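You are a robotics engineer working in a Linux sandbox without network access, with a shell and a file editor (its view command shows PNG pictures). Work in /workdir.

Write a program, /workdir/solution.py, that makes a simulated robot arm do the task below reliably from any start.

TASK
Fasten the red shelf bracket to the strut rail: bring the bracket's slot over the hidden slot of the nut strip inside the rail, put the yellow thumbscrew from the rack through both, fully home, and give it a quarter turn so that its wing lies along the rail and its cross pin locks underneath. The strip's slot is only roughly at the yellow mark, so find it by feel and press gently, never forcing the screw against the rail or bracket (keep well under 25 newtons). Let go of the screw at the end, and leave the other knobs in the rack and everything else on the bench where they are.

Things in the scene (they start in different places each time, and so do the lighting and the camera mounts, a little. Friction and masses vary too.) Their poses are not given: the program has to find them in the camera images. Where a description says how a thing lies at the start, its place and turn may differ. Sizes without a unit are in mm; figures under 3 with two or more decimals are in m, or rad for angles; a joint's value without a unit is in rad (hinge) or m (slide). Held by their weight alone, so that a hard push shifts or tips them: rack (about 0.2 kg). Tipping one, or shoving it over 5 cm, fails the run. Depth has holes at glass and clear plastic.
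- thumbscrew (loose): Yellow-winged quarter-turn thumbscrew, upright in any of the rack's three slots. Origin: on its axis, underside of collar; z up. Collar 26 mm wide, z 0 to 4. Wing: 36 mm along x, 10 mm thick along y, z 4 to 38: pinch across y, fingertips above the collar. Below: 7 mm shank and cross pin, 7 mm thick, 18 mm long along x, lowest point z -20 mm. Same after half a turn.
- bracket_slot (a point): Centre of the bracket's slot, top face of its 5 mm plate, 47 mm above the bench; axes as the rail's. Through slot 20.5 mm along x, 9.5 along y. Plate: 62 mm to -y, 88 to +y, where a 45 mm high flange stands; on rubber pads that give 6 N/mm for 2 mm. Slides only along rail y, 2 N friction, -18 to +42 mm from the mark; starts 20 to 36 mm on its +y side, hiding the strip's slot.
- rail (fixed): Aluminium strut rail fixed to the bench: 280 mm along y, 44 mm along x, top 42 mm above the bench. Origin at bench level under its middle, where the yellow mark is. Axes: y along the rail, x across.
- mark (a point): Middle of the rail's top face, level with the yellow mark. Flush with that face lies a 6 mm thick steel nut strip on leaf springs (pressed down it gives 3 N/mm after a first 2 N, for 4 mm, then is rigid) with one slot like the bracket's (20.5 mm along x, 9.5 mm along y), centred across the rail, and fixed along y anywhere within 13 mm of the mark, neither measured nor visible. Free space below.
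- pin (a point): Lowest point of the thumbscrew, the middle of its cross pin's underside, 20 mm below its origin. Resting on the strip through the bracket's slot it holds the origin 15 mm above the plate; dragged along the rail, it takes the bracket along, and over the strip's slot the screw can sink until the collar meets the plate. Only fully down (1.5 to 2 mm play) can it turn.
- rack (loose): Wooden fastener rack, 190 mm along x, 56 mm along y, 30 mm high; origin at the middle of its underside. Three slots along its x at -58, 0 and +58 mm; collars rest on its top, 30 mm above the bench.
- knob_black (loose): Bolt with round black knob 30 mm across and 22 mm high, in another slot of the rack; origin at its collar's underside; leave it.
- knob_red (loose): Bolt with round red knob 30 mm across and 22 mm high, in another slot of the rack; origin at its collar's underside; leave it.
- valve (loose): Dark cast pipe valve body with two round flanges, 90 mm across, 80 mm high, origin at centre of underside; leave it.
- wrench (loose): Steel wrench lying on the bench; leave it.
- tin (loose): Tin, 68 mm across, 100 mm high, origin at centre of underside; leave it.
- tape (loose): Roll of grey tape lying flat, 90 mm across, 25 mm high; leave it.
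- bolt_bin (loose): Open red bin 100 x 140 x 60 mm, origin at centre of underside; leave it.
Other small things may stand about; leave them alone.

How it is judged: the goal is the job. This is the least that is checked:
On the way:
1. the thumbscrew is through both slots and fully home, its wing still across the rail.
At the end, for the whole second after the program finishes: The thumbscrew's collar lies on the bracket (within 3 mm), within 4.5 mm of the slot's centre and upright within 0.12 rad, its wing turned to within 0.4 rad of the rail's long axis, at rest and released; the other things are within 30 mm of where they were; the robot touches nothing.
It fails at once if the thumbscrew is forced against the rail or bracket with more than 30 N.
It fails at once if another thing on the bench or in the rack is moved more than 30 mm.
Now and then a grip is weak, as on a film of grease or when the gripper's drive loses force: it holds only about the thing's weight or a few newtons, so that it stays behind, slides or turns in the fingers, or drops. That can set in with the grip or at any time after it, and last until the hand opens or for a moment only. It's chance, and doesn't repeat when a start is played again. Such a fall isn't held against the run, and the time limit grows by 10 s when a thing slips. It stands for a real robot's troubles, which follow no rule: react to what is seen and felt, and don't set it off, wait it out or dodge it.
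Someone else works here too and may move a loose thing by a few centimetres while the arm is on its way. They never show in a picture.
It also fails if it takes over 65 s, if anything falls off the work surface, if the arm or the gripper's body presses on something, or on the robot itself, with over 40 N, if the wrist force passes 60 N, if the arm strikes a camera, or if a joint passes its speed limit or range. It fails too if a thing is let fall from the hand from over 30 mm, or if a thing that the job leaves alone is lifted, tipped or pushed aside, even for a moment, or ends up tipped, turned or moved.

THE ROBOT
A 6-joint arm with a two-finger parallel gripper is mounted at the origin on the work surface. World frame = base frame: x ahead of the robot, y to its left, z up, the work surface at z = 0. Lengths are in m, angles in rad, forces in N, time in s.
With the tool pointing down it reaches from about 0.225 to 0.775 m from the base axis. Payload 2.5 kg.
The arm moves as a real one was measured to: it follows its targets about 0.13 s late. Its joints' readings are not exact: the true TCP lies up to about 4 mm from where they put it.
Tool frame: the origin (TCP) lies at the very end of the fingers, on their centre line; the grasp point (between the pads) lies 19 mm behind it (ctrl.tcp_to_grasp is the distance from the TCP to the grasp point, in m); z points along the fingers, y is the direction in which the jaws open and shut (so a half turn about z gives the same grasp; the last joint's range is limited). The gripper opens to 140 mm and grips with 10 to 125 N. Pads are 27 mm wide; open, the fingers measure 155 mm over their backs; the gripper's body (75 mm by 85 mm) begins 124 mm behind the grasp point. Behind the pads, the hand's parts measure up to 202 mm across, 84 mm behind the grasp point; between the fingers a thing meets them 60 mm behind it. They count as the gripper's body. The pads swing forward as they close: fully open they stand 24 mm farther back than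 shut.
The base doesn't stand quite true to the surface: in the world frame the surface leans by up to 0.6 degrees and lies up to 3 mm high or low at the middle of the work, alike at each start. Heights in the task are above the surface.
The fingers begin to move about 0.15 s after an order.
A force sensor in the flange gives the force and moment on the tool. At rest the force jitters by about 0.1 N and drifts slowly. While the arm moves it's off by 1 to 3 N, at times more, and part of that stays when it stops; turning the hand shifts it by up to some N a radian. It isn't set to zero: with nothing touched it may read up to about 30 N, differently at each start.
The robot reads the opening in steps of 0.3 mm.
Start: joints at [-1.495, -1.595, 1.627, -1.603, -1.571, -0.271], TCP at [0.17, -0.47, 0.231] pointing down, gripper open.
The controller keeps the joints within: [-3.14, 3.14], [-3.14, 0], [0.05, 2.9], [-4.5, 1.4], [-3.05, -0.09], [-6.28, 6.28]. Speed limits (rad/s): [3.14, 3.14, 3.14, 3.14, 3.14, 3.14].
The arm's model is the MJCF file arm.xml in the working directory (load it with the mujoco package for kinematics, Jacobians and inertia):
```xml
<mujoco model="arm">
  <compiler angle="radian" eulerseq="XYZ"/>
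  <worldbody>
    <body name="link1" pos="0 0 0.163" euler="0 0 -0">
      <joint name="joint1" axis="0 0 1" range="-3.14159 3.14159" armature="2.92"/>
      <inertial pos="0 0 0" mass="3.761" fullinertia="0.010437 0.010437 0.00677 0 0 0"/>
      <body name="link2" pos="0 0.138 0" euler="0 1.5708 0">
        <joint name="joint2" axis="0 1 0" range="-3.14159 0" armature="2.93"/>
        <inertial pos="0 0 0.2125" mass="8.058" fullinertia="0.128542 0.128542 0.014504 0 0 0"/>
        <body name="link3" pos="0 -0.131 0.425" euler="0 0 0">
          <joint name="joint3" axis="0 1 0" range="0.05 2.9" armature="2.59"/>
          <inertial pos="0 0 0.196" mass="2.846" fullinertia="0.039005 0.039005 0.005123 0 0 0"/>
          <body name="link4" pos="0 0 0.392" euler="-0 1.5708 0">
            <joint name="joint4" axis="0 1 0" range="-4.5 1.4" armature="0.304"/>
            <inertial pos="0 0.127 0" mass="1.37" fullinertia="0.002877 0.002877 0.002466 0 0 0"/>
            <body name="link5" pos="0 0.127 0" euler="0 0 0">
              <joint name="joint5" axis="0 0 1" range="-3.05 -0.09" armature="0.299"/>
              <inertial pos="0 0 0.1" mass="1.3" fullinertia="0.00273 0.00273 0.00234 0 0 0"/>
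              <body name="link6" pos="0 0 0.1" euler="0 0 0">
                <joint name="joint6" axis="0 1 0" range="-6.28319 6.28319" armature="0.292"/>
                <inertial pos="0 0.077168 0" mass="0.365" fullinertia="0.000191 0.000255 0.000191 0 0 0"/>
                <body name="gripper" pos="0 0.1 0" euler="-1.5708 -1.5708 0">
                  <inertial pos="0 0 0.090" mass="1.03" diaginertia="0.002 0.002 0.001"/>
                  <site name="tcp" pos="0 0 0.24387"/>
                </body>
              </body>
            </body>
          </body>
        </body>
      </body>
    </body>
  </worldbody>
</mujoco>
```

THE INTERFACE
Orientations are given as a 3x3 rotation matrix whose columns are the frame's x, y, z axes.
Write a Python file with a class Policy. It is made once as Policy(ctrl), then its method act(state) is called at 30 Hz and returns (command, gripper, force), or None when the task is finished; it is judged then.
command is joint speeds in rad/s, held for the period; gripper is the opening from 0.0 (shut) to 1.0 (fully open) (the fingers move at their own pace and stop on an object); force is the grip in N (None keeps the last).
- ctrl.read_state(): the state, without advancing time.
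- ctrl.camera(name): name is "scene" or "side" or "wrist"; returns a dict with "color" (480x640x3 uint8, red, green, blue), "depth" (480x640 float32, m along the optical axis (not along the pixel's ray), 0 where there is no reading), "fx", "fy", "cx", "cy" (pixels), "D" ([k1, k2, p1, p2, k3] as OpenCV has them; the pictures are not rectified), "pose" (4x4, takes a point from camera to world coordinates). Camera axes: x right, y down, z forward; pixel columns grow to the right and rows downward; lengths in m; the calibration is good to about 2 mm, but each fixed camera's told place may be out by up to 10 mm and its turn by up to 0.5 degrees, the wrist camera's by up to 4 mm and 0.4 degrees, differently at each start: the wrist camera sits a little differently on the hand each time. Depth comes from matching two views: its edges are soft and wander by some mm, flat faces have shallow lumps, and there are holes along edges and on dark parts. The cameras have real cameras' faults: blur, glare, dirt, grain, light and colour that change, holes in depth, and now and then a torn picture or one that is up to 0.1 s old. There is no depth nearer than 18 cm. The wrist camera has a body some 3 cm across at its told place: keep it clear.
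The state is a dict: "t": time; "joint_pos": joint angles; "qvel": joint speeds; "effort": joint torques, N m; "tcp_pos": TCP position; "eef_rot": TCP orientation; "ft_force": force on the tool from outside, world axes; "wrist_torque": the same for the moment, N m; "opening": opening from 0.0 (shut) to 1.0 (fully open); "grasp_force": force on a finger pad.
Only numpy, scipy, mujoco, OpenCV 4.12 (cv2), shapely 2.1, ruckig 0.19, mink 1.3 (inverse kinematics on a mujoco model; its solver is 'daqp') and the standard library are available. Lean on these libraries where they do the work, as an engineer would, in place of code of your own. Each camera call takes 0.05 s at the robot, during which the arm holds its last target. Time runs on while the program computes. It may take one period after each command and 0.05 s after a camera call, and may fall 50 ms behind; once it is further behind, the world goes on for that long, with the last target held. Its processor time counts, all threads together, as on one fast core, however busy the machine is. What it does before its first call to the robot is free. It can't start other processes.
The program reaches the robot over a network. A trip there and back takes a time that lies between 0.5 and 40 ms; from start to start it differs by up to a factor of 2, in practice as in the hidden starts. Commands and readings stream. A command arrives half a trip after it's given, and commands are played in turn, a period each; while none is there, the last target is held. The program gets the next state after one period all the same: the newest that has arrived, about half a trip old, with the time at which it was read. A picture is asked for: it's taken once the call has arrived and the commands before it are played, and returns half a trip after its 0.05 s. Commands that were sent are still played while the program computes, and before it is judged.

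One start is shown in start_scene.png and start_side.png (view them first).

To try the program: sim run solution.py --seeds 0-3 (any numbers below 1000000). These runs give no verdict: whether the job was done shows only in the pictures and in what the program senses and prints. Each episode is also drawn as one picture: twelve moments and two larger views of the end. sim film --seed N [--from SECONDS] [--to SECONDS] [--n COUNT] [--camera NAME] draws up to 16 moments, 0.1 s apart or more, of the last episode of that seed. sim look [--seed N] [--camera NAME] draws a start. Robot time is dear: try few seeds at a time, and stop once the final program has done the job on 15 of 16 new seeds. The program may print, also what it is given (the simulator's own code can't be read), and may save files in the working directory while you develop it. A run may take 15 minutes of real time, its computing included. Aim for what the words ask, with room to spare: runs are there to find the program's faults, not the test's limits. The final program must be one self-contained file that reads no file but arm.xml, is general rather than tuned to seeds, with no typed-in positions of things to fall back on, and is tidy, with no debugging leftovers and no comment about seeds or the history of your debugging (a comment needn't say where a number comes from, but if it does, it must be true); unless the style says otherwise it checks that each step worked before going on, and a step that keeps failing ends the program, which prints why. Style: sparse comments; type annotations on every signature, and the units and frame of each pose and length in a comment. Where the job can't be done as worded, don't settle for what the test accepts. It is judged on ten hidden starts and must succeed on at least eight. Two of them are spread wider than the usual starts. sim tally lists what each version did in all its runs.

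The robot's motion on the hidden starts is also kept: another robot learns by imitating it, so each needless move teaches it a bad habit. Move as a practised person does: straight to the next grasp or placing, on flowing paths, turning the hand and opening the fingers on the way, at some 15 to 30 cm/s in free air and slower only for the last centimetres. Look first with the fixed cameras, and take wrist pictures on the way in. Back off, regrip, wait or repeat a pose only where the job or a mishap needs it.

View /workdir/start_scene.png

View /workdir/start_side.png

```bash
cd /workdir; ls -la; sim --help; sim run --help; sim look --help; sim film --help; nproc; python -V
```

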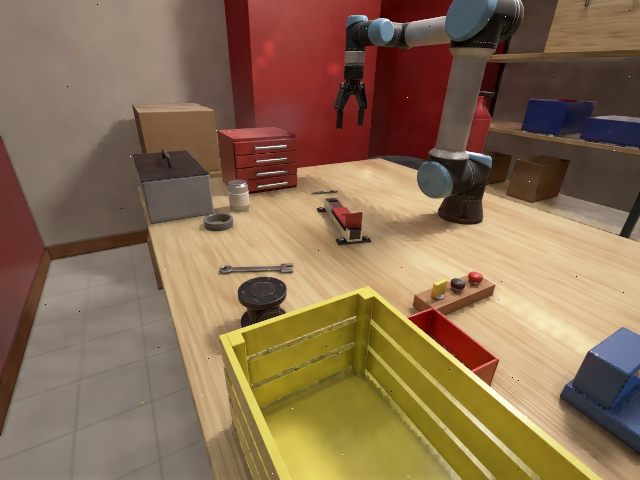

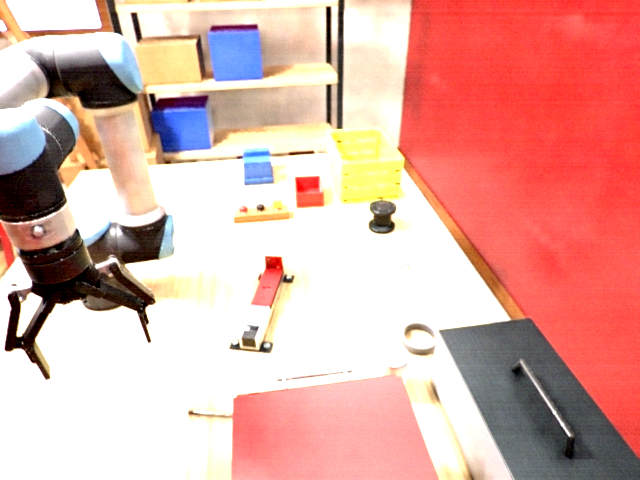

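```text
total 684
drwxr-xr-x  3 agent agent   4096 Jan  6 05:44 .
drwxr-xr-x 23 root  root    4096 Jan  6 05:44 ..
-rw-r--r--  1 agent agent   1910 Jan  1  1970 arm.xml
drwxr-xr-x  2 agent agent   4096 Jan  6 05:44 pics
-rw-r--r--  1 agent agent 362005 Jan  1  1970 start_scene.png
-rw-r--r--  1 agent agent 315772 Jan  1  1970 start_side.png
usage: sim [-h] {run,look,film,tally} ...

positional arguments:
  {run,look,film,tally}

options:
  -h, --help            show this help message and exit
usage: sim run [-h] [--seeds SEEDS] [--film] program

positional arguments:
  program

options:
  -h, --help     show this help message and exit
  --seeds SEEDS
  --film
usage: sim look [-h] [--seed SEED] [--camera CAMERA]

options:
  -h, --help       show this help message and exit
  --seed SEED
  --camera CAMERA
usage: sim film [-h] [--seed SEED] [--from START] [--to STOP] [--n N]
                [--camera CAMERA]

options:
  -h, --help       show this help message and exit
  --seed SEED
  --from START
  --to STOP
  --n N
  --camera CAMERA
4
Python 3.13.15
```

```bash
cd /workdir; mkdir -p data; cat > grab.py <<'E'
import numpy as np, pickle, time, os
class Policy:
    def __init__(s, ctrl):
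        s.c=ctrl
    def act(s, st):
        d={n:s.c.camera(n) for n in ("scene","side","wrist")}
        d['st']=st
        k=len(os.listdir('data'))
        pickle.dump(d,open(f'data/s{k}.pkl','wb'))
        print(k,st, [a for a in dir(s.c) if a[0]!='_'], s.c.tcp_to_grasp)
        for n in ("scene","side","wrist"): print(n,{a:b for a,b in d[n].items() if a not in('color','depth')})
        return None
E
sim run grab.py --seeds 0-7 > grab.log; head -70 grab.log; ls data pics; sim tally
```

```text
seed 0: ran (1.45 s)
  peaks (forces smoothed over 0.04 s; joint_speed as a share of its limit): {'wrist_N': 0.03, 'joint_speed': 0.0}
  printed:
    3 {'t': 0.0, 'joint_pos': array([-1.495296, -1.5945  ,  1.6272  , -1.6035  , -1.5708  , -0.271308]), 'qvel': array([ 0.00084128, -0.0001722 , -0.00131603, -0.00045124, -0.00076453,
           -0.00010561]), 'effort': array([ 2.44313867e-01, -2.24330874e+01, -2.37100722e+01, -2.66283904e+00,
            6.54555011e-03,  8.83579821e-03]), 'tcp_pos': array([ 0.16995237, -0.47023893,  0.23119886]), 'eef_rot': array([[ 3.39897895e-01, -9.40462344e-01, -3.38567611e-06],
           [-9.40462344e-01, -3.39897895e-01, -3.93980568e-06],
           [ 2.55445470e-06,  4.52323254e-06, -1.00000000e+00]]), 'ft_force': array([  8.98811484,  17.39451097, -29.14341861]), 'wrist_torque': array([ 0.57522959, -0.0308188 ,  0.15968096]), 'grasp_force': 0.0, 'opening': 0.9994285714285712} ['Unreachable', 'camera', 'read_state', 'tcp_to_grasp'] 0.0188
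    scene {'fx': 332.13333333333327, 'fy': 332.13333333333327, 'cx': 319.5, 'cy': 239.5, 'D': array([0.0016, 0.    , 0.    , 0.    , 0.    ]), 'pose': array([[-0.87457606,  0.2224809 , -0.43083519,  0.95612163],
           [ 0.4845207 ,  0.43557093, -0.7586288 ,  0.69191019],
           [ 0.01887886, -0.87222716, -0.48873651,  0.47170563],
           [ 0.        ,  0.        ,  0.        ,  1.        ]])}
    side {'fx': 435.7, 'fy': 435.16, 'cx': 324.36, 'cy': 240.75, 'D': array([-0.05472,  0.05893, -0.00073,  0.0007 , -0.01938]), 'pose': array([[ 0.9905807 , -0.08098009,  0.11041781,  0.46682054],
           [-0.13684881, -0.5576864 ,  0.81869304, -0.9789117 ],
           [-0.00471932, -0.82609207, -0.56351541,  0.75437787],
           [ 0.        ,  0.        ,  0.        ,  1.        ]])}
    wrist {'fx': 439.87, 'fy': 439.87, 'cx': 321.76, 'cy': 242.41, 'D': array([0.1078, 0.    , 0.    , 0.    , 0.    ]), 'pose': array([[-9.40241473e-01, -3.30844842e-01, -8.05460269e-02,
             2.07594890e-01],
           [-3.40508363e-01,  9.13443266e-01,  2.22879912e-01,
            -5.40274361e-01],
           [-1.64443369e-04,  2.36987532e-01, -9.71512677e-01,
             4.55315877e-01],
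           [ 0.00000000e+00,  0.00000000e+00,  0.00000000e+00,
             1.00000000e+00]])}
seed 1: ran (1.45 s)
  peaks (forces smoothed over 0.04 s; joint_speed as a share of its limit): {'wrist_N': 0.03, 'joint_speed': 0.0}
  printed:
    2 {'t': 0.0, 'joint_pos': array([-1.495296, -1.5945  ,  1.6272  , -1.6035  , -1.5708  , -0.271296]), 'qvel': array([ 3.62032841e-05,  3.95325815e-04, -1.14432318e-03, -1.51598552e-05,
            1.47574333e-03,  9.10213119e-04]), 'effort': array([ 2.49086923e-01, -2.24619501e+01, -2.36991785e+01, -2.65957031e+00,
            3.08679825e-02,  2.05284806e-02]), 'tcp_pos': array([ 0.16995237, -0.47023893,  0.23119886]), 'eef_rot': array([[ 3.39886610e-01, -9.40466423e-01, -3.38567611e-06],
           [-9.40466423e-01, -3.39886610e-01, -3.93980568e-06],
           [ 2.55450898e-06,  4.52320189e-06, -1.00000000e+00]]), 'ft_force': array([  2.6233053 , -16.49759696,  -7.51272858]), 'wrist_torque': array([ 0.04734982, -0.0015531 ,  0.02939568]), 'grasp_force': 0.0, 'opening': 0.9994285714285712} ['Unreachable', 'camera', 'read_state', 'tcp_to_grasp'] 0.0188
    scene {'fx': 332.13333333333327, 'fy': 332.13333333333327, 'cx': 319.5, 'cy': 239.5, 'D': array([0.0016, 0.    , 0.    , 0.    , 0.    ]), 'pose': array([[-0.86399744,  0.22601923, -0.44991524,  0.9606667 ],
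           [ 0.50330077,  0.41259181, -0.75924722,  0.66935378],
           [ 0.01402687, -0.88243034, -0.47023392,  0.43104387],
           [ 0.        ,  0.        ,  0.        ,  1.        ]])}
    side {'fx': 435.7, 'fy': 435.16, 'cx': 324.36, 'cy': 240.75, 'D': array([-0.05472,  0.05893, -0.00073,  0.0007 , -0.01938]), 'pose': array([[ 0.98685907, -0.11799961,  0.11038692,  0.46629259],
           [-0.15812693, -0.56471304,  0.80999695, -0.96463827],
           [-0.03324239, -0.81680798, -0.5759511 ,  0.77033902],
           [ 0.        ,  0.        ,  0.        ,  1.        ]])}
    wrist {'fx': 439.87, 'fy': 439.87, 'cx': 321.76, 'cy': 242.41, 'D': array([0.1078, 0.    , 0.    , 0.    , 0.    ]), 'pose': array([[-9.40241473e-01, -3.30844842e-01, -8.05460269e-02,
             2.07593869e-01],
           [-3.40508363e-01,  9.13443266e-01,  2.22879912e-01,
            -5.40274580e-01],
           [-1.64443369e-04,  2.36987532e-01, -9.71512677e-01,
             4.55318839e-01],
           [ 0.00000000e+00,  0.00000000e+00,  0.00000000e+00,
             1.00000000e+00]])}
seed 2: ran (1.45 s)
  peaks (forces smoothed over 0.04 s; joint_speed as a share of its limit): {'wrist_N': 0.03, 'joint_speed': 0.0}
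  printed:
    0 {'t': 0.0, 'joint_pos': array([-1.495296, -1.5945  ,  1.6272  , -1.6035  , -1.5708  , -0.271296]), 'qvel': array([-0.00010898, -0.00033155,  0.00059017,  0.00045334,  0.00091163,
           -0.00096165]), 'effort': array([ 2.44392938e-01, -2.24813519e+01, -2.37109324e+01, -2.66327782e+00,
            8.54274810e-03, -1.58233254e-02]), 'tcp_pos': array([ 0.16995237, -0.47023893,  0.23119886]), 'eef_rot': array([[ 3.39886610e-01, -9.40466423e-01, -3.38567611e-06],
           [-9.40466423e-01, -3.39886610e-01, -3.93980568e-06],
           [ 2.55450898e-06,  4.52320189e-06, -1.00000000e+00]]), 'ft_force': array([ -0.67095104,  -6.35657688, -24.98744731]), 'wrist_torque': array([ 0.14723724, -0.37439229,  0.09221421]), 'grasp_force': 0.0, 'opening': 0.9994285714285712} ['Unreachable', 'camera', 'read_state', 'tcp_to_grasp'] 0.0188
    scene {'fx': 332.13333333333327, 'fy': 332.13333333333327, 'cx': 319.5, 'cy': 239.5, 'D': array([0.0016, 0.    , 0.    , 0.    , 0.    ]), 'pose': array([[-0.87083539,  0.24236701, -0.42767273,  0.97336655],
           [ 0.49137758,  0.40454777, -0.77129059,  0.70265128],
           [-0.01392134, -0.88181593, -0.47138823,  0.45240827],
           [ 0.        ,  0.        ,  0.        ,  1.        ]])}
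    side {'fx': 435.7, 'fy': 435.16, 'cx': 324.36, 'cy': 240.75, 'D': array([-0.05472,  0.05893, -0.00073,  0.0007 , -0.01938]), 'pose': array([[ 0.98807066, -0.08828316,  0.12618419,  0.46467145],
           [-0.15396293, -0.5845461 ,  0.79661865, -0.95906861],
           [ 0.00343246, -0.8065432 , -0.59116519,  0.79325642],
           [ 0.        ,  0.        ,  0.        ,  1.        ]])}
    wrist {'fx': 439.87, 'fy': 439.87, 'cx': 321.76, 'cy': 242.41, 'D': array([0.1078, 0.    , 0.    , 0.    , 0.    ]), 'pose': array([[-9.40241473e-01, -3.30844842e-01, -8.05460269e-02,
             2.07589523e-01],
           [-3.40508363e-01,  9.13443266e-01,  2.22879912e-01,
            -5.40272555e-01],
           [-1.64443369e-04,  2.36987532e-01, -9.71512677e-01,
             4.55323242e-01],
data:
s0.pkl
s1.pkl
s2.pkl
s3.pkl
s4.pkl
s5.pkl
s6.pkl
s7.pkl

pics:
version 1, grab.py: 8 runs, on seeds 0-7; peak wrist force 0 N, highest fall 0 mm, largest shift of a thing to be left alone 0 mm
The program as it stands hasn't run.
```

```bash
cd /workdir; cat > v.py <<'E'
import pickle,numpy as np,cv2
D=[pickle.load(open(f'data/s{k}.pkl','rb')) for k in range(8)]
for n in('scene','side'):
    im=[d[n]['color'][:,:,::-1] for d in D]
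    cv2.imwrite(f'{n}.png',np.vstack([np.hstack(im[:3]),np.hstack(im[3:6]),np.hstack(im[6:]+[D[0]['wrist']['color'][:,:,::-1]])]))
E
python v.py
```

View /workdir/scene.png

View /workdir/side.png

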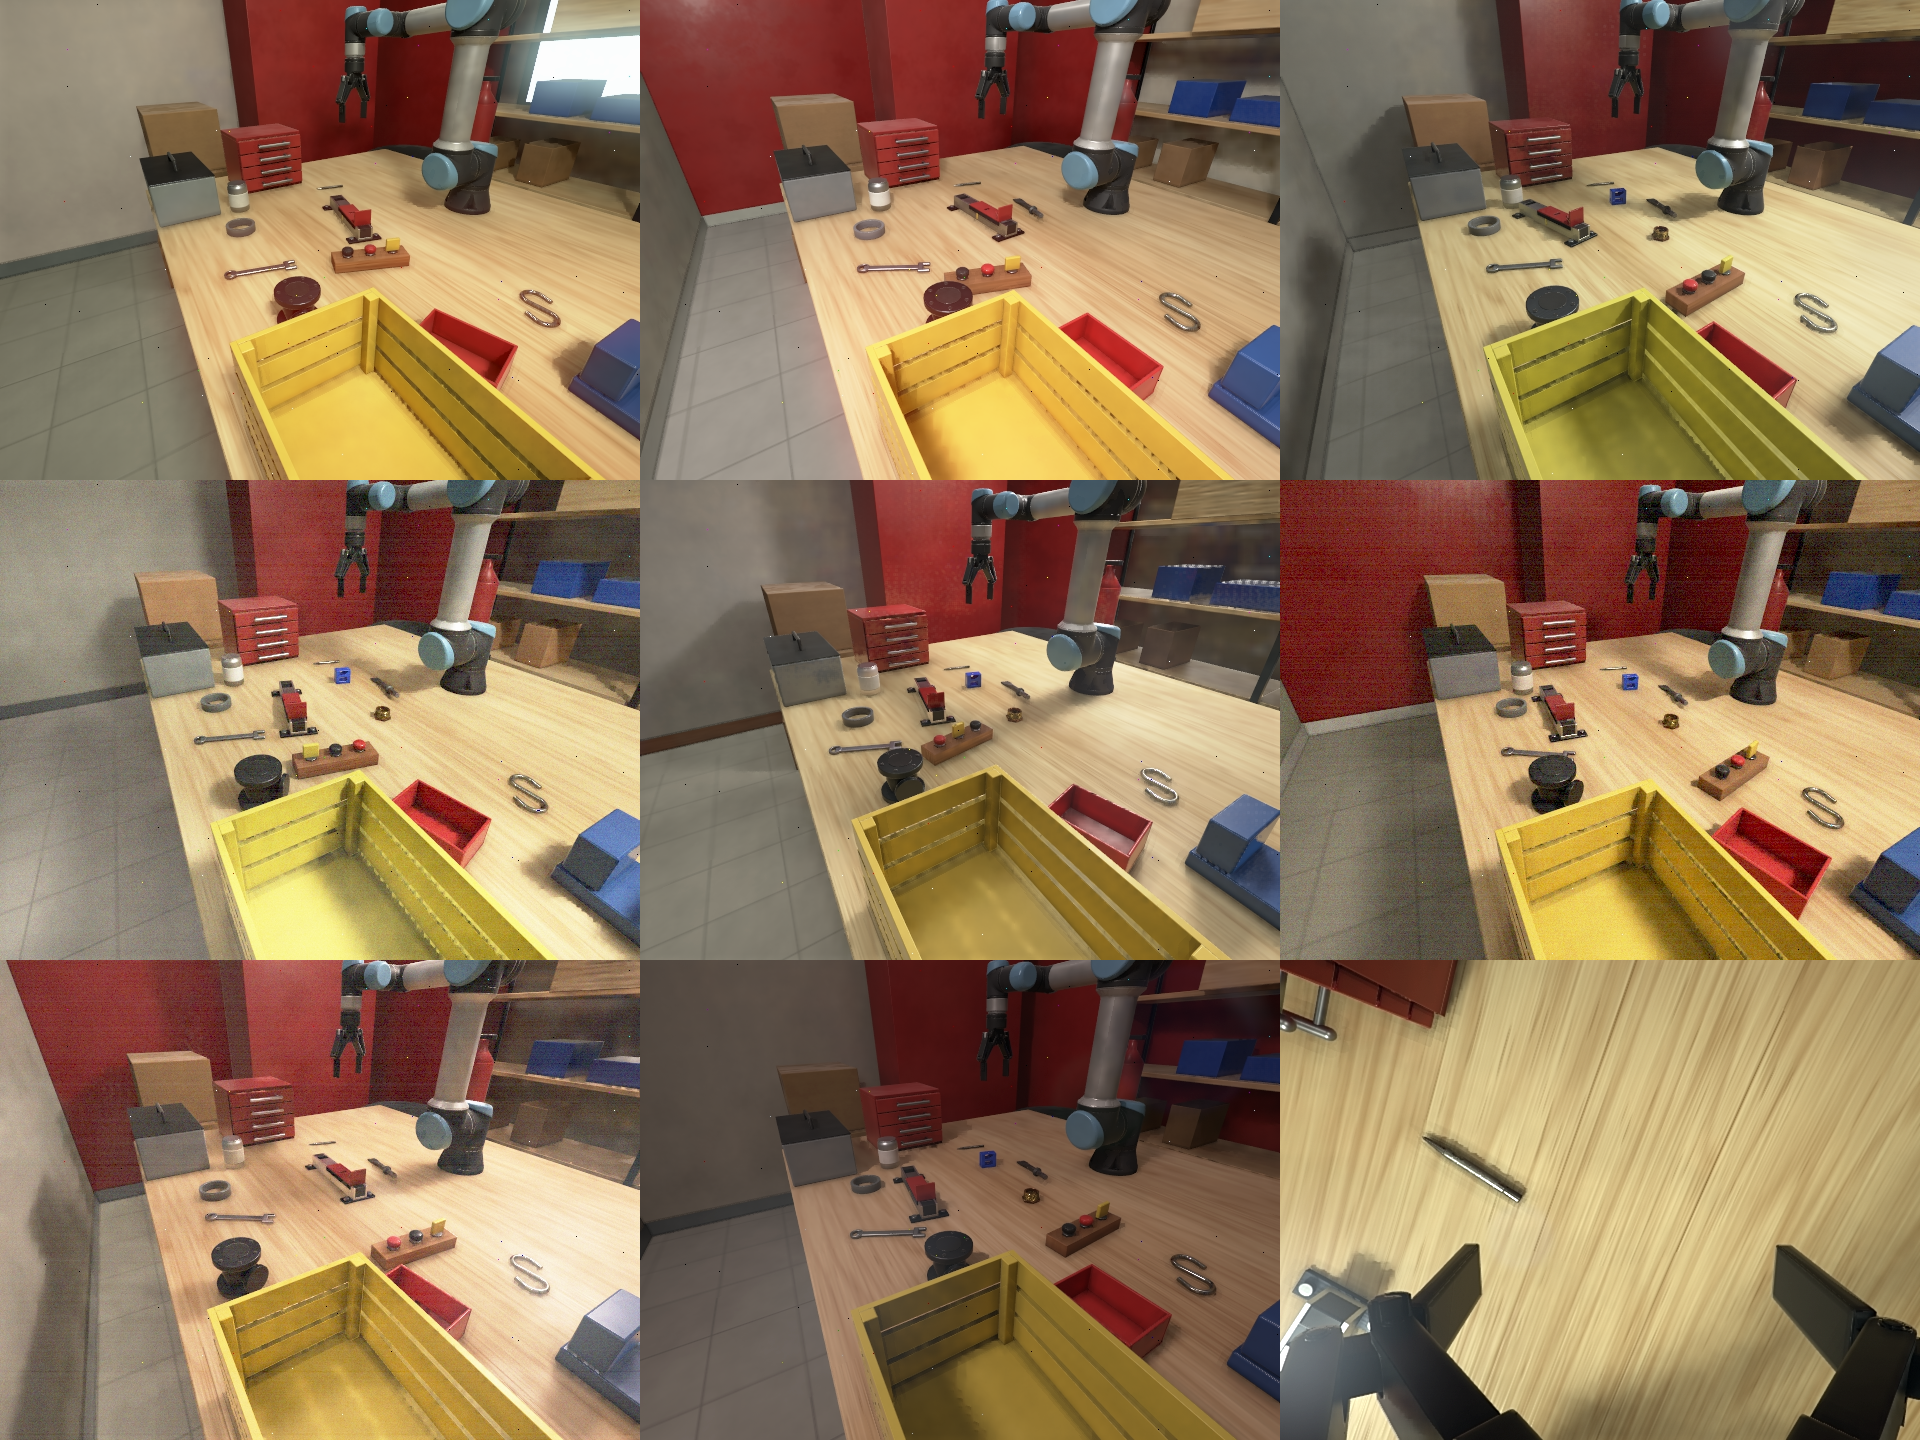

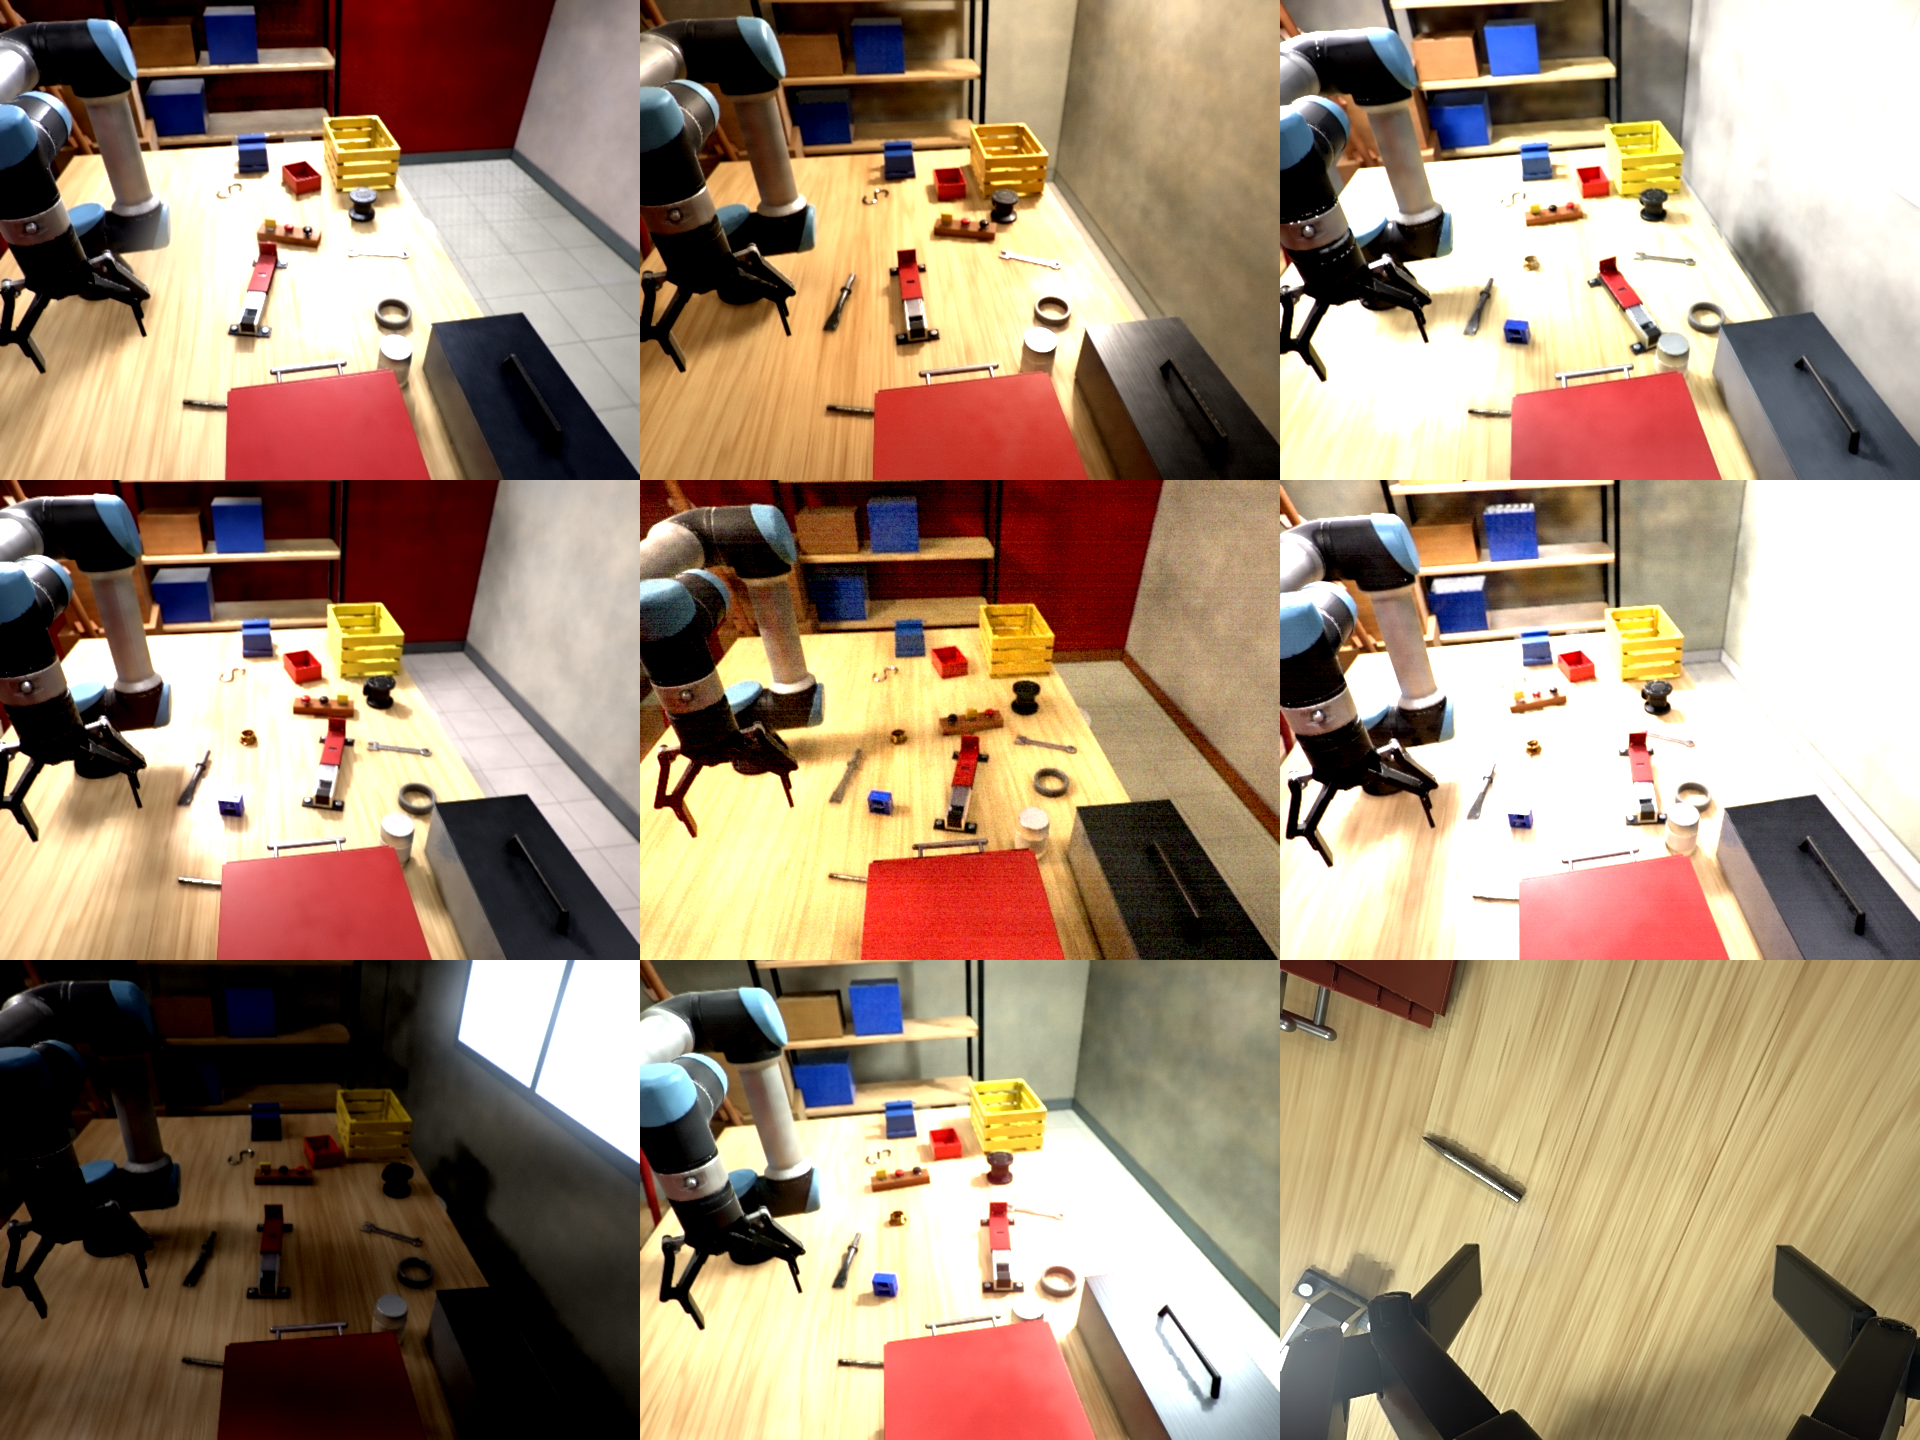

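```bash
cd /workdir; cat > u.py <<'E'
import pickle,numpy as np,cv2
def cloud(c):
    K=np.array([[c['fx'],0,c['cx']],[0,c['fy'],c['cy']],[0,0,1]])
    u,v=np.meshgrid(np.arange(640.),np.arange(480.))
    n=cv2.undistortPoints(np.stack([u,v],-1).reshape(-1,1,2),K,c['D']).reshape(480,640,2)
    p=np.dstack([n,np.ones((480,640))])*c['depth'][...,None]
    return p@c['pose'][:3,:3].T+c['pose'][:3,3]
def top(c,res=.002):
    P=cloud(c);m=c['depth']>0;p=P[m];col=c['color'][m][:,::-1]
    o=np.argsort(p[:,2]);p=p[o];col=col[o]
    k=(p[:,2]<.2)&(p[:,0]>.15)&(p[:,0]<.85)&(p[:,1]>-.45)&(p[:,1]<.5);p=p[k];col=col[k]
    H=int(.95/res)+1;W=int(.7/res)+1
    im=np.zeros((H,W,3),np.uint8);h=im.copy()
    r=((.5-p[:,1])/res).astype(int);cc=((p[:,0]-.15)/res).astype(int)
    im[r,cc]=col;h[r,cc]=cv2.applyColorMap(np.clip((p[:,2]+.02)/.12*255,0,255).astype(np.uint8)[:,None],cv2.COLORMAP_TURBO)[:,0]
    return np.hstack([im,h])
E
cat > v.py <<'E'
from u import *
D=[pickle.load(open(f'data/s{k}.pkl','rb')) for k in (0,4,6)]
cv2.imwrite('a.png',np.vstack([np.hstack([top(d['scene']),top(d['side'])]) for d in D]))
d=D[0]
T=np.eye(4);T[:3,:3]=d['st']['eef_rot'];T[:3,3]=d['st']['tcp_pos'];print(np.round(np.linalg.inv(T)@d['wrist']['pose'],4))
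E
python v.py
```

View /workdir/a.png

```text
[[ 7.000e-04 -9.715e-01 -2.370e-01  7.870e-02]
 [ 1.000e+00  7.000e-04 -0.000e+00 -1.160e-02]
 [ 2.000e-04 -2.370e-01  9.715e-01 -2.241e-01]
 [ 0.000e+00  0.000e+00  0.000e+00  1.000e+00]]
```

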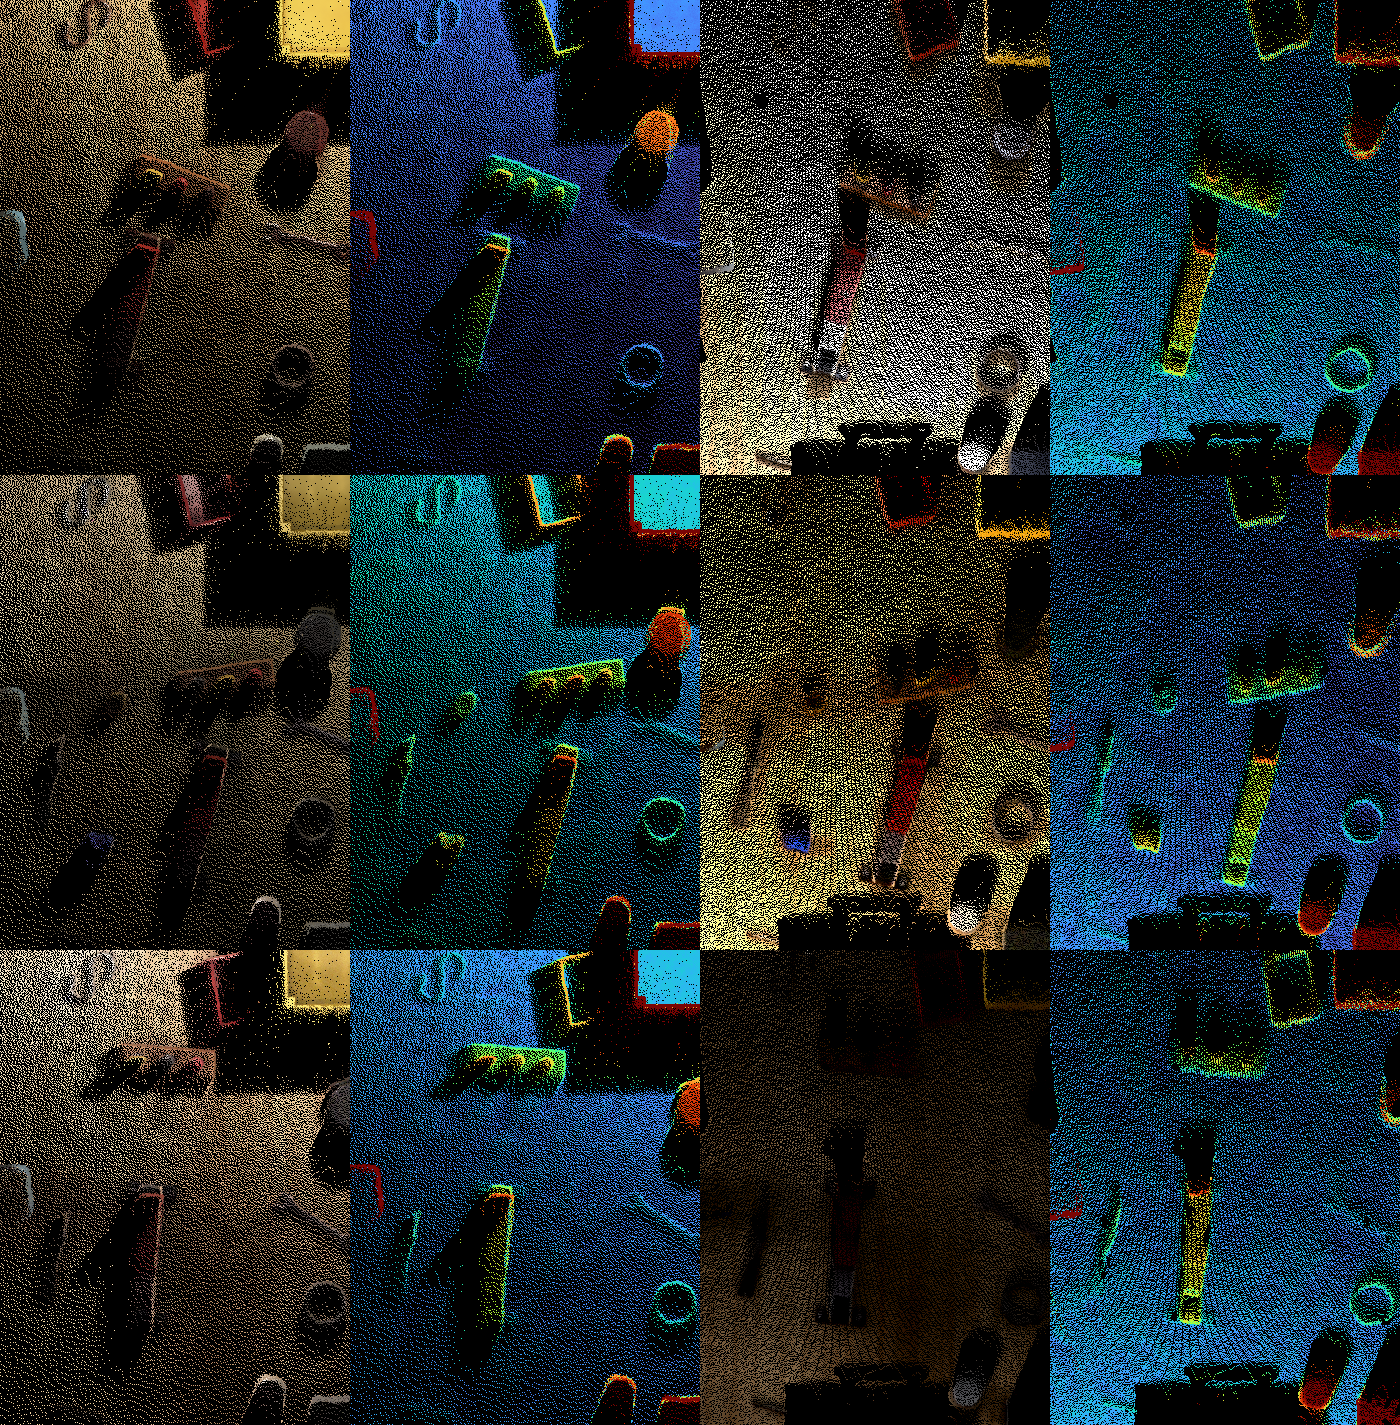

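```bash
cd /workdir; cat > v.py <<'E'
from u import *
D=[pickle.load(open(f'data/s{k}.pkl','rb')) for k in range(8)]
ims=[d['wrist']['color'][:,:,::-1] for d in D]
rows=[]
for i in range(0,8,2):
    rows.append(np.hstack([cv2.resize(np.hstack([im[260:420,90:230],im[260:420,470:610]]),None,fx=2.5,fy=2.5,interpolation=cv2.INTER_CUBIC) for im in ims[i:i+2]]))
cv2.imwrite('a.png',np.vstack(rows))
for d in D:
  for n in('scene','side','wrist'):
    c=d[n];P=cloud(c)[::3,::3].reshape(-1,3);P=P[(abs(P[:,2])<.04)&(P[:,0]>.1)&(P[:,0]<.8)&(abs(P[:,1])<.6)]
    A=np.c_[P[:,:2]-[.45,0],np.ones(len(P))];m=np.ones(len(P),bool)
    for th in(.02,.01,.006,.004):
        w=np.linalg.lstsq(A[m],P[m,2],rcond=None)[0];r=P[:,2]-A@w;m=abs(r)<th
    print(n,np.round(w*1000,1),round(r[m].std()*1000,2),end=' | ')
  print()
dd=D[0]['wrist']['depth'];cv2.imwrite('b.png',cv2.applyColorMap(np.clip((dd-.15)/.4*255,0,255).astype(np.uint8),cv2.COLORMAP_TURBO))
E
python v.py
```

View /workdir/a.png

View /workdir/b.png

```text
scene [-1.3  9.2 -5.4] 2.1 | side [-3.2  1.1  9.2] 1.9 | wrist [-8.3 -0.3  1.7] 0.93 | 
scene [ 0.9 -0.6  2.4] 2.12 | side [-6.8 -9.7 -5.5] 1.88 | wrist [-3.4  3.9  8. ] 0.9 | 
scene [ 0.2  4.6 -1.6] 2.14 | side [-13.2  -2.7  -1. ] 1.91 | wrist [-4.7  3.1  6.9] 0.91 | 
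scene [-6.4  8.2  7.7] 2.09 | side [-16.2   3.1   3. ] 1.91 | wrist [-0.8  4.1  6.7] 0.92 | 
scene [-5.4  1.  13.2] 2.09 | side [-13.5   1.5   1.8] 1.95 | wrist [-5.3  3.3  2.8] 0.92 | 
scene [-4.4 -2.7 11.9] 2.06 | side [-7.6  3.2  6.2] 1.92 | wrist [-6.2  0.2  0.7] 0.93 | 
scene [1.6 3.5 4.8] 2.03 | side [-3.2 -1.4  6.4] 1.88 | wrist [-4.3  3.8  8.9] 0.91 | 
scene [-4.4  4.1  6.1] 2.08 | side [-9.5  0.   1.7] 1.91 | wrist [-8.3  4.2  4.8] 0.93 |
```

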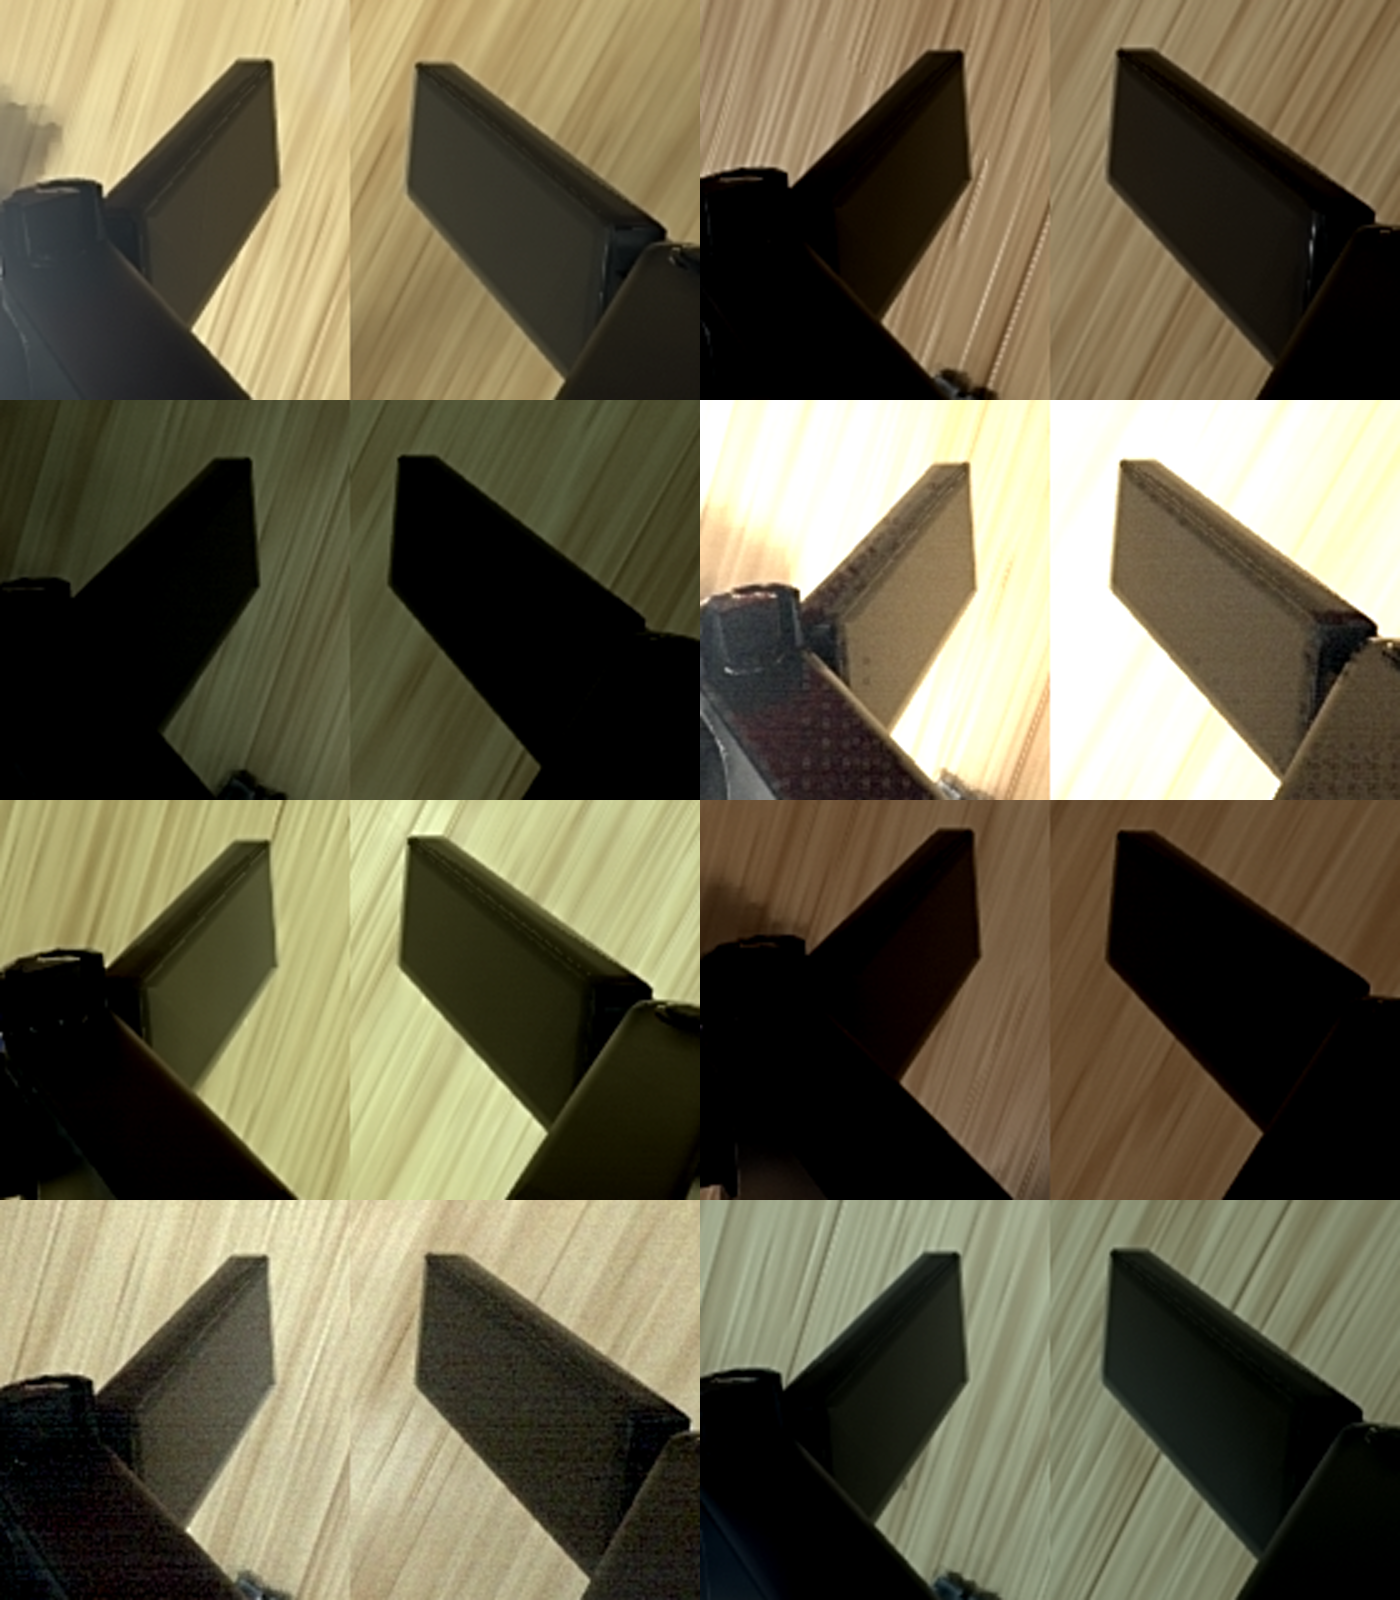

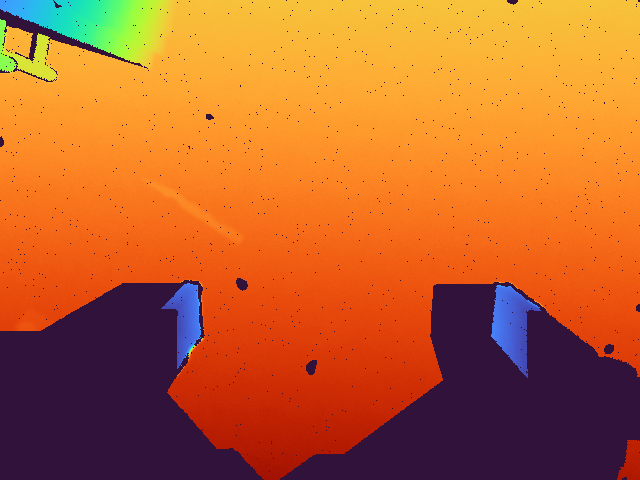

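```bash
cd /workdir; cat > base.py <<'E'
from __future__ import annotations
import cv2, mink, mujoco, numpy as np, ruckig
from scipy.spatial.transform import Rotation
cv2.setNumThreads(1)
DT=1/30
_RAYS={}
def rays(c):
    key=(c['fx'],c['cx'])
    if key not in _RAYS:
        K=np.array([[c['fx'],0,c['cx']],[0,c['fy'],c['cy']],[0,0,1]])
        u,v=np.meshgrid(np.arange(640.),np.arange(480.))
        n=cv2.undistortPoints(np.stack([u,v],-1).reshape(-1,1,2),K,c['D']).reshape(480,640,2)
        _RAYS[key]=np.dstack([n,np.ones((480,640))]).astype(np.float32)
    return _RAYS[key]
def levelled(c):
    m=c['depth']>0
    P=(rays(c)[m]*c['depth'][m][:,None])@c['pose'][:3,:3].T+c['pose'][:3,3]
    r=np.hypot(P[:,0],P[:,1]);k=(r>.15)&(r<.85)&(abs(P[:,2])<.2);P=P[k];col=c['color'][m][k]
    S=P[::11];A=np.c_[S[:,:2],np.ones(len(S))];res=S[:,2]
    for th in(.03,.015,.008,.005):
        g=abs(res)<th;w=np.linalg.lstsq(A[g],S[g,2],rcond=None)[0];res=S[:,2]-A@w
    P[:,2]-=P[:,:2]@w[:2]+w[2]
    return P,col
CELL=.005;N=340
def hmap(P):
    ij=((P[:,:2]+.85)/CELL).astype(int)
    H=np.full((N,N),-1,np.float32);np.maximum.at(H,(ij[:,1],ij[:,0]),P[:,2].astype(np.float32))
    return H
def find_block(maps,L,W,lo,hi):
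    E=sum(((H>lo)&(H<hi)).astype(np.float32)-((H>-.02)&(H<.013)) for H in maps)
    Tall=sum((H>hi).astype(np.float32) for H in maps)
    n=int((L/2+.03)/CELL);x,y=np.meshgrid(*[np.arange(-n,n+1)*CELL]*2)
    best=(-1e9,)
    for a in np.arange(0,np.pi,np.pi/45):
        u=abs(x*np.cos(a)+y*np.sin(a))-L/2;v=abs(-x*np.sin(a)+y*np.cos(a))-W/2;d=np.maximum(u,v)
        inside=d<0;ring=(d>.005)&(d<.022)
        k=(inside/inside.sum()-ring/ring.sum()).astype(np.float32)
        S=cv2.filter2D(E,-1,k);_,s,_,at=cv2.minMaxLoc(S)
        if s>best[0]:best=(s,(np.array(at)+.5)*CELL-.85,a)
    return best
def yellow(col):
    c=col.astype(np.float32);return (np.minimum(c[...,0],c[...,1])-c[...,2])/(c.max(-1)+12)
def coarse(cams):
    cl=[levelled(c) for c in cams];maps=[hmap(P) for P,_ in cl]
    P=np.vstack([p for p,_ in cl]);col=np.vstack([c for _,c in cl])
    s,c,a=find_block(maps,.28,.044,.034,.058)
    ax=np.array([np.cos(a),np.sin(a)]);u=(P[:,:2]-c)@ax;v=(P[:,:2]-c)@[-ax[1],ax[0]]
    k=(abs(u)<.15)&(abs(v)<.025)&(P[:,2]>.065)&(P[:,2]<.1);f=np.median(u[k])
    slot=c+ax*(f-np.sign(f)*.086);ay=ax*np.sign(f);yaw=np.arctan2(-ay[0],ay[1])
    s2,c2,a2=find_block(maps,.19,.056,.021,.072)
    ax=np.array([np.cos(a2),np.sin(a2)]);ys=[]
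    for o in(-.058,0,.058):
        k=(np.linalg.norm(P[:,:2]-c2-o*ax,axis=1)<.027)&(P[:,2]>.04)&(P[:,2]<.08)
        ys.append((yellow(col[k])>.4).sum())
    return dict(s=s,rail=c,yaw=yaw,f=f,slot=slot,s2=s2,rack=c2,a2=a2,ys=ys,screw=c2+ax*.058*(np.argmax(ys)-1))
def down(yaw):
    c,s=np.cos(yaw),np.sin(yaw);return np.array([[c,s,0],[s,-c,0],[0,0,-1.]])
class Arm:
    def __init__(s):
        s.model=mujoco.MjModel.from_xml_path('arm.xml');s.cfg=mink.Configuration(s.model)
        s.task=mink.FrameTask('tcp','site',1.0,.3)
        s.otg=ruckig.Ruckig(4,DT);s.inp=ruckig.InputParameter(4);s.out=ruckig.OutputParameter(4)
    def start(s,st):
        s.cfg.update(st['joint_pos']);R=st['eef_rot']
        s.pos=np.r_[st['tcp_pos'],np.arctan2(R[1,0],R[0,0])];s.inp.current_position=s.pos.tolist();s.aim(s.pos,.2)
    def aim(s,goal,v,acc=.8):
        s.goal=np.array(goal);s.inp.target_position=list(goal);s.inp.max_velocity=[v,v,v,1.8];s.inp.max_acceleration=[acc]*3+[5];s.inp.max_jerk=[6]*3+[40];s.done=False
    def step(s):
        s.done=s.otg.update(s.inp,s.out)==ruckig.Result.Finished;s.out.pass_to_input(s.inp);s.pos=np.array(s.out.new_position)
        q0=s.cfg.q.copy();s.task.set_target(mink.SE3.from_rotation_and_translation(mink.SO3.from_matrix(down(s.pos[3])),s.pos[:3]))
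        for _ in range(2):s.cfg.integrate_inplace(mink.solve_ik(s.cfg,[s.task],DT,'daqp',1e-8),DT)
        return (s.cfg.q-q0)/DT
E
cat > v.py <<'E'
from base import *;import pickle,time
np.set_printoptions(precision=3,suppress=True)
for k in range(8):
    d=pickle.load(open(f'data/s{k}.pkl','rb'));t=time.time();r=coarse([d['scene'],d['side']]);print(round(time.time()-t,2),{a:np.round(b,3).tolist() for a,b in r.items()})
a=Arm();a.start(d['st']);print(a.pos);a.aim([.45,.2,.15,0],.25);t=time.time()
for i in range(100):a.step()
print((time.time()-t)/100,a.cfg.q)
E
python v.py
```

```text
1.04 {'s': 2.051, 'rail': [0.428, -0.112], 'yaw': -0.244, 'f': 0.116, 'slot': [0.435, -0.083], 's2': 2.401, 'rack': [0.513, 0.133], 'a2': 2.723, 'ys': [0, 0, 167], 'screw': [0.46, 0.156]}
1.28 {'s': 2.536, 'rail': [0.438, -0.122], 'yaw': 0.035, 'f': 0.112, 'slot': [0.437, -0.097], 's2': 2.349, 'rack': [0.432, -0.073], 'a2': 1.606, 'ys': [0, 0, 0], 'screw': [0.435, -0.13]}
1.22 {'s': 2.091, 'rail': [0.622, -0.182], 'yaw': 0.244, 'f': 0.111, 'slot': [0.616, -0.158], 's2': 2.367, 'rack': [0.468, 0.288], 'a2': 0.07, 'ys': [163, 0, 0], 'screw': [0.41, 0.283]}
1.18 {'s': 2.426, 'rail': [0.598, -0.117], 'yaw': -0.314, 'f': 0.119, 'slot': [0.608, -0.086], 's2': 2.461, 'rack': [0.583, -0.152], 'a2': 1.257, 'ys': [0, 0, 0], 'screw': [0.565, -0.208]}
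1.05 {'s': 2.321, 'rail': [0.553, -0.178], 'yaw': -0.244, 'f': 0.112, 'slot': [0.559, -0.153], 's2': 2.348, 'rack': [0.538, -0.222], 'a2': 1.326, 'ys': [4, 0, 0], 'screw': [0.523, -0.279]}
1.11 {'s': 2.186, 'rail': [0.658, -0.147], 'yaw': -0.175, 'f': 0.108, 'slot': [0.661, -0.126], 's2': 2.482, 'rack': [0.412, 0.293], 'a2': 0.209, 'ys': [129, 0, 4], 'screw': [0.356, 0.28]}
1.21 {'s': 2.431, 'rail': [0.442, -0.107], 'yaw': -0.105, 'f': 0.118, 'slot': [0.446, -0.076], 's2': 2.326, 'rack': [0.438, -0.147], 'a2': 1.466, 'ys': [0, 0, 0], 'screw': [0.431, -0.205]}
1.13 {'s': 2.375, 'rail': [0.648, -0.132], 'yaw': -0.175, 'f': 0.108, 'slot': [0.651, -0.111], 's2': 2.499, 'rack': [0.398, 0.257], 'a2': 0.07, 'ys': [112, 0, 0], 'screw': [0.34, 0.253]}
[ 0.17  -0.47   0.231 -1.224]
0.00039628744125366213 [ 0.143 -1.587  1.829 -1.813 -1.571  0.143]
```

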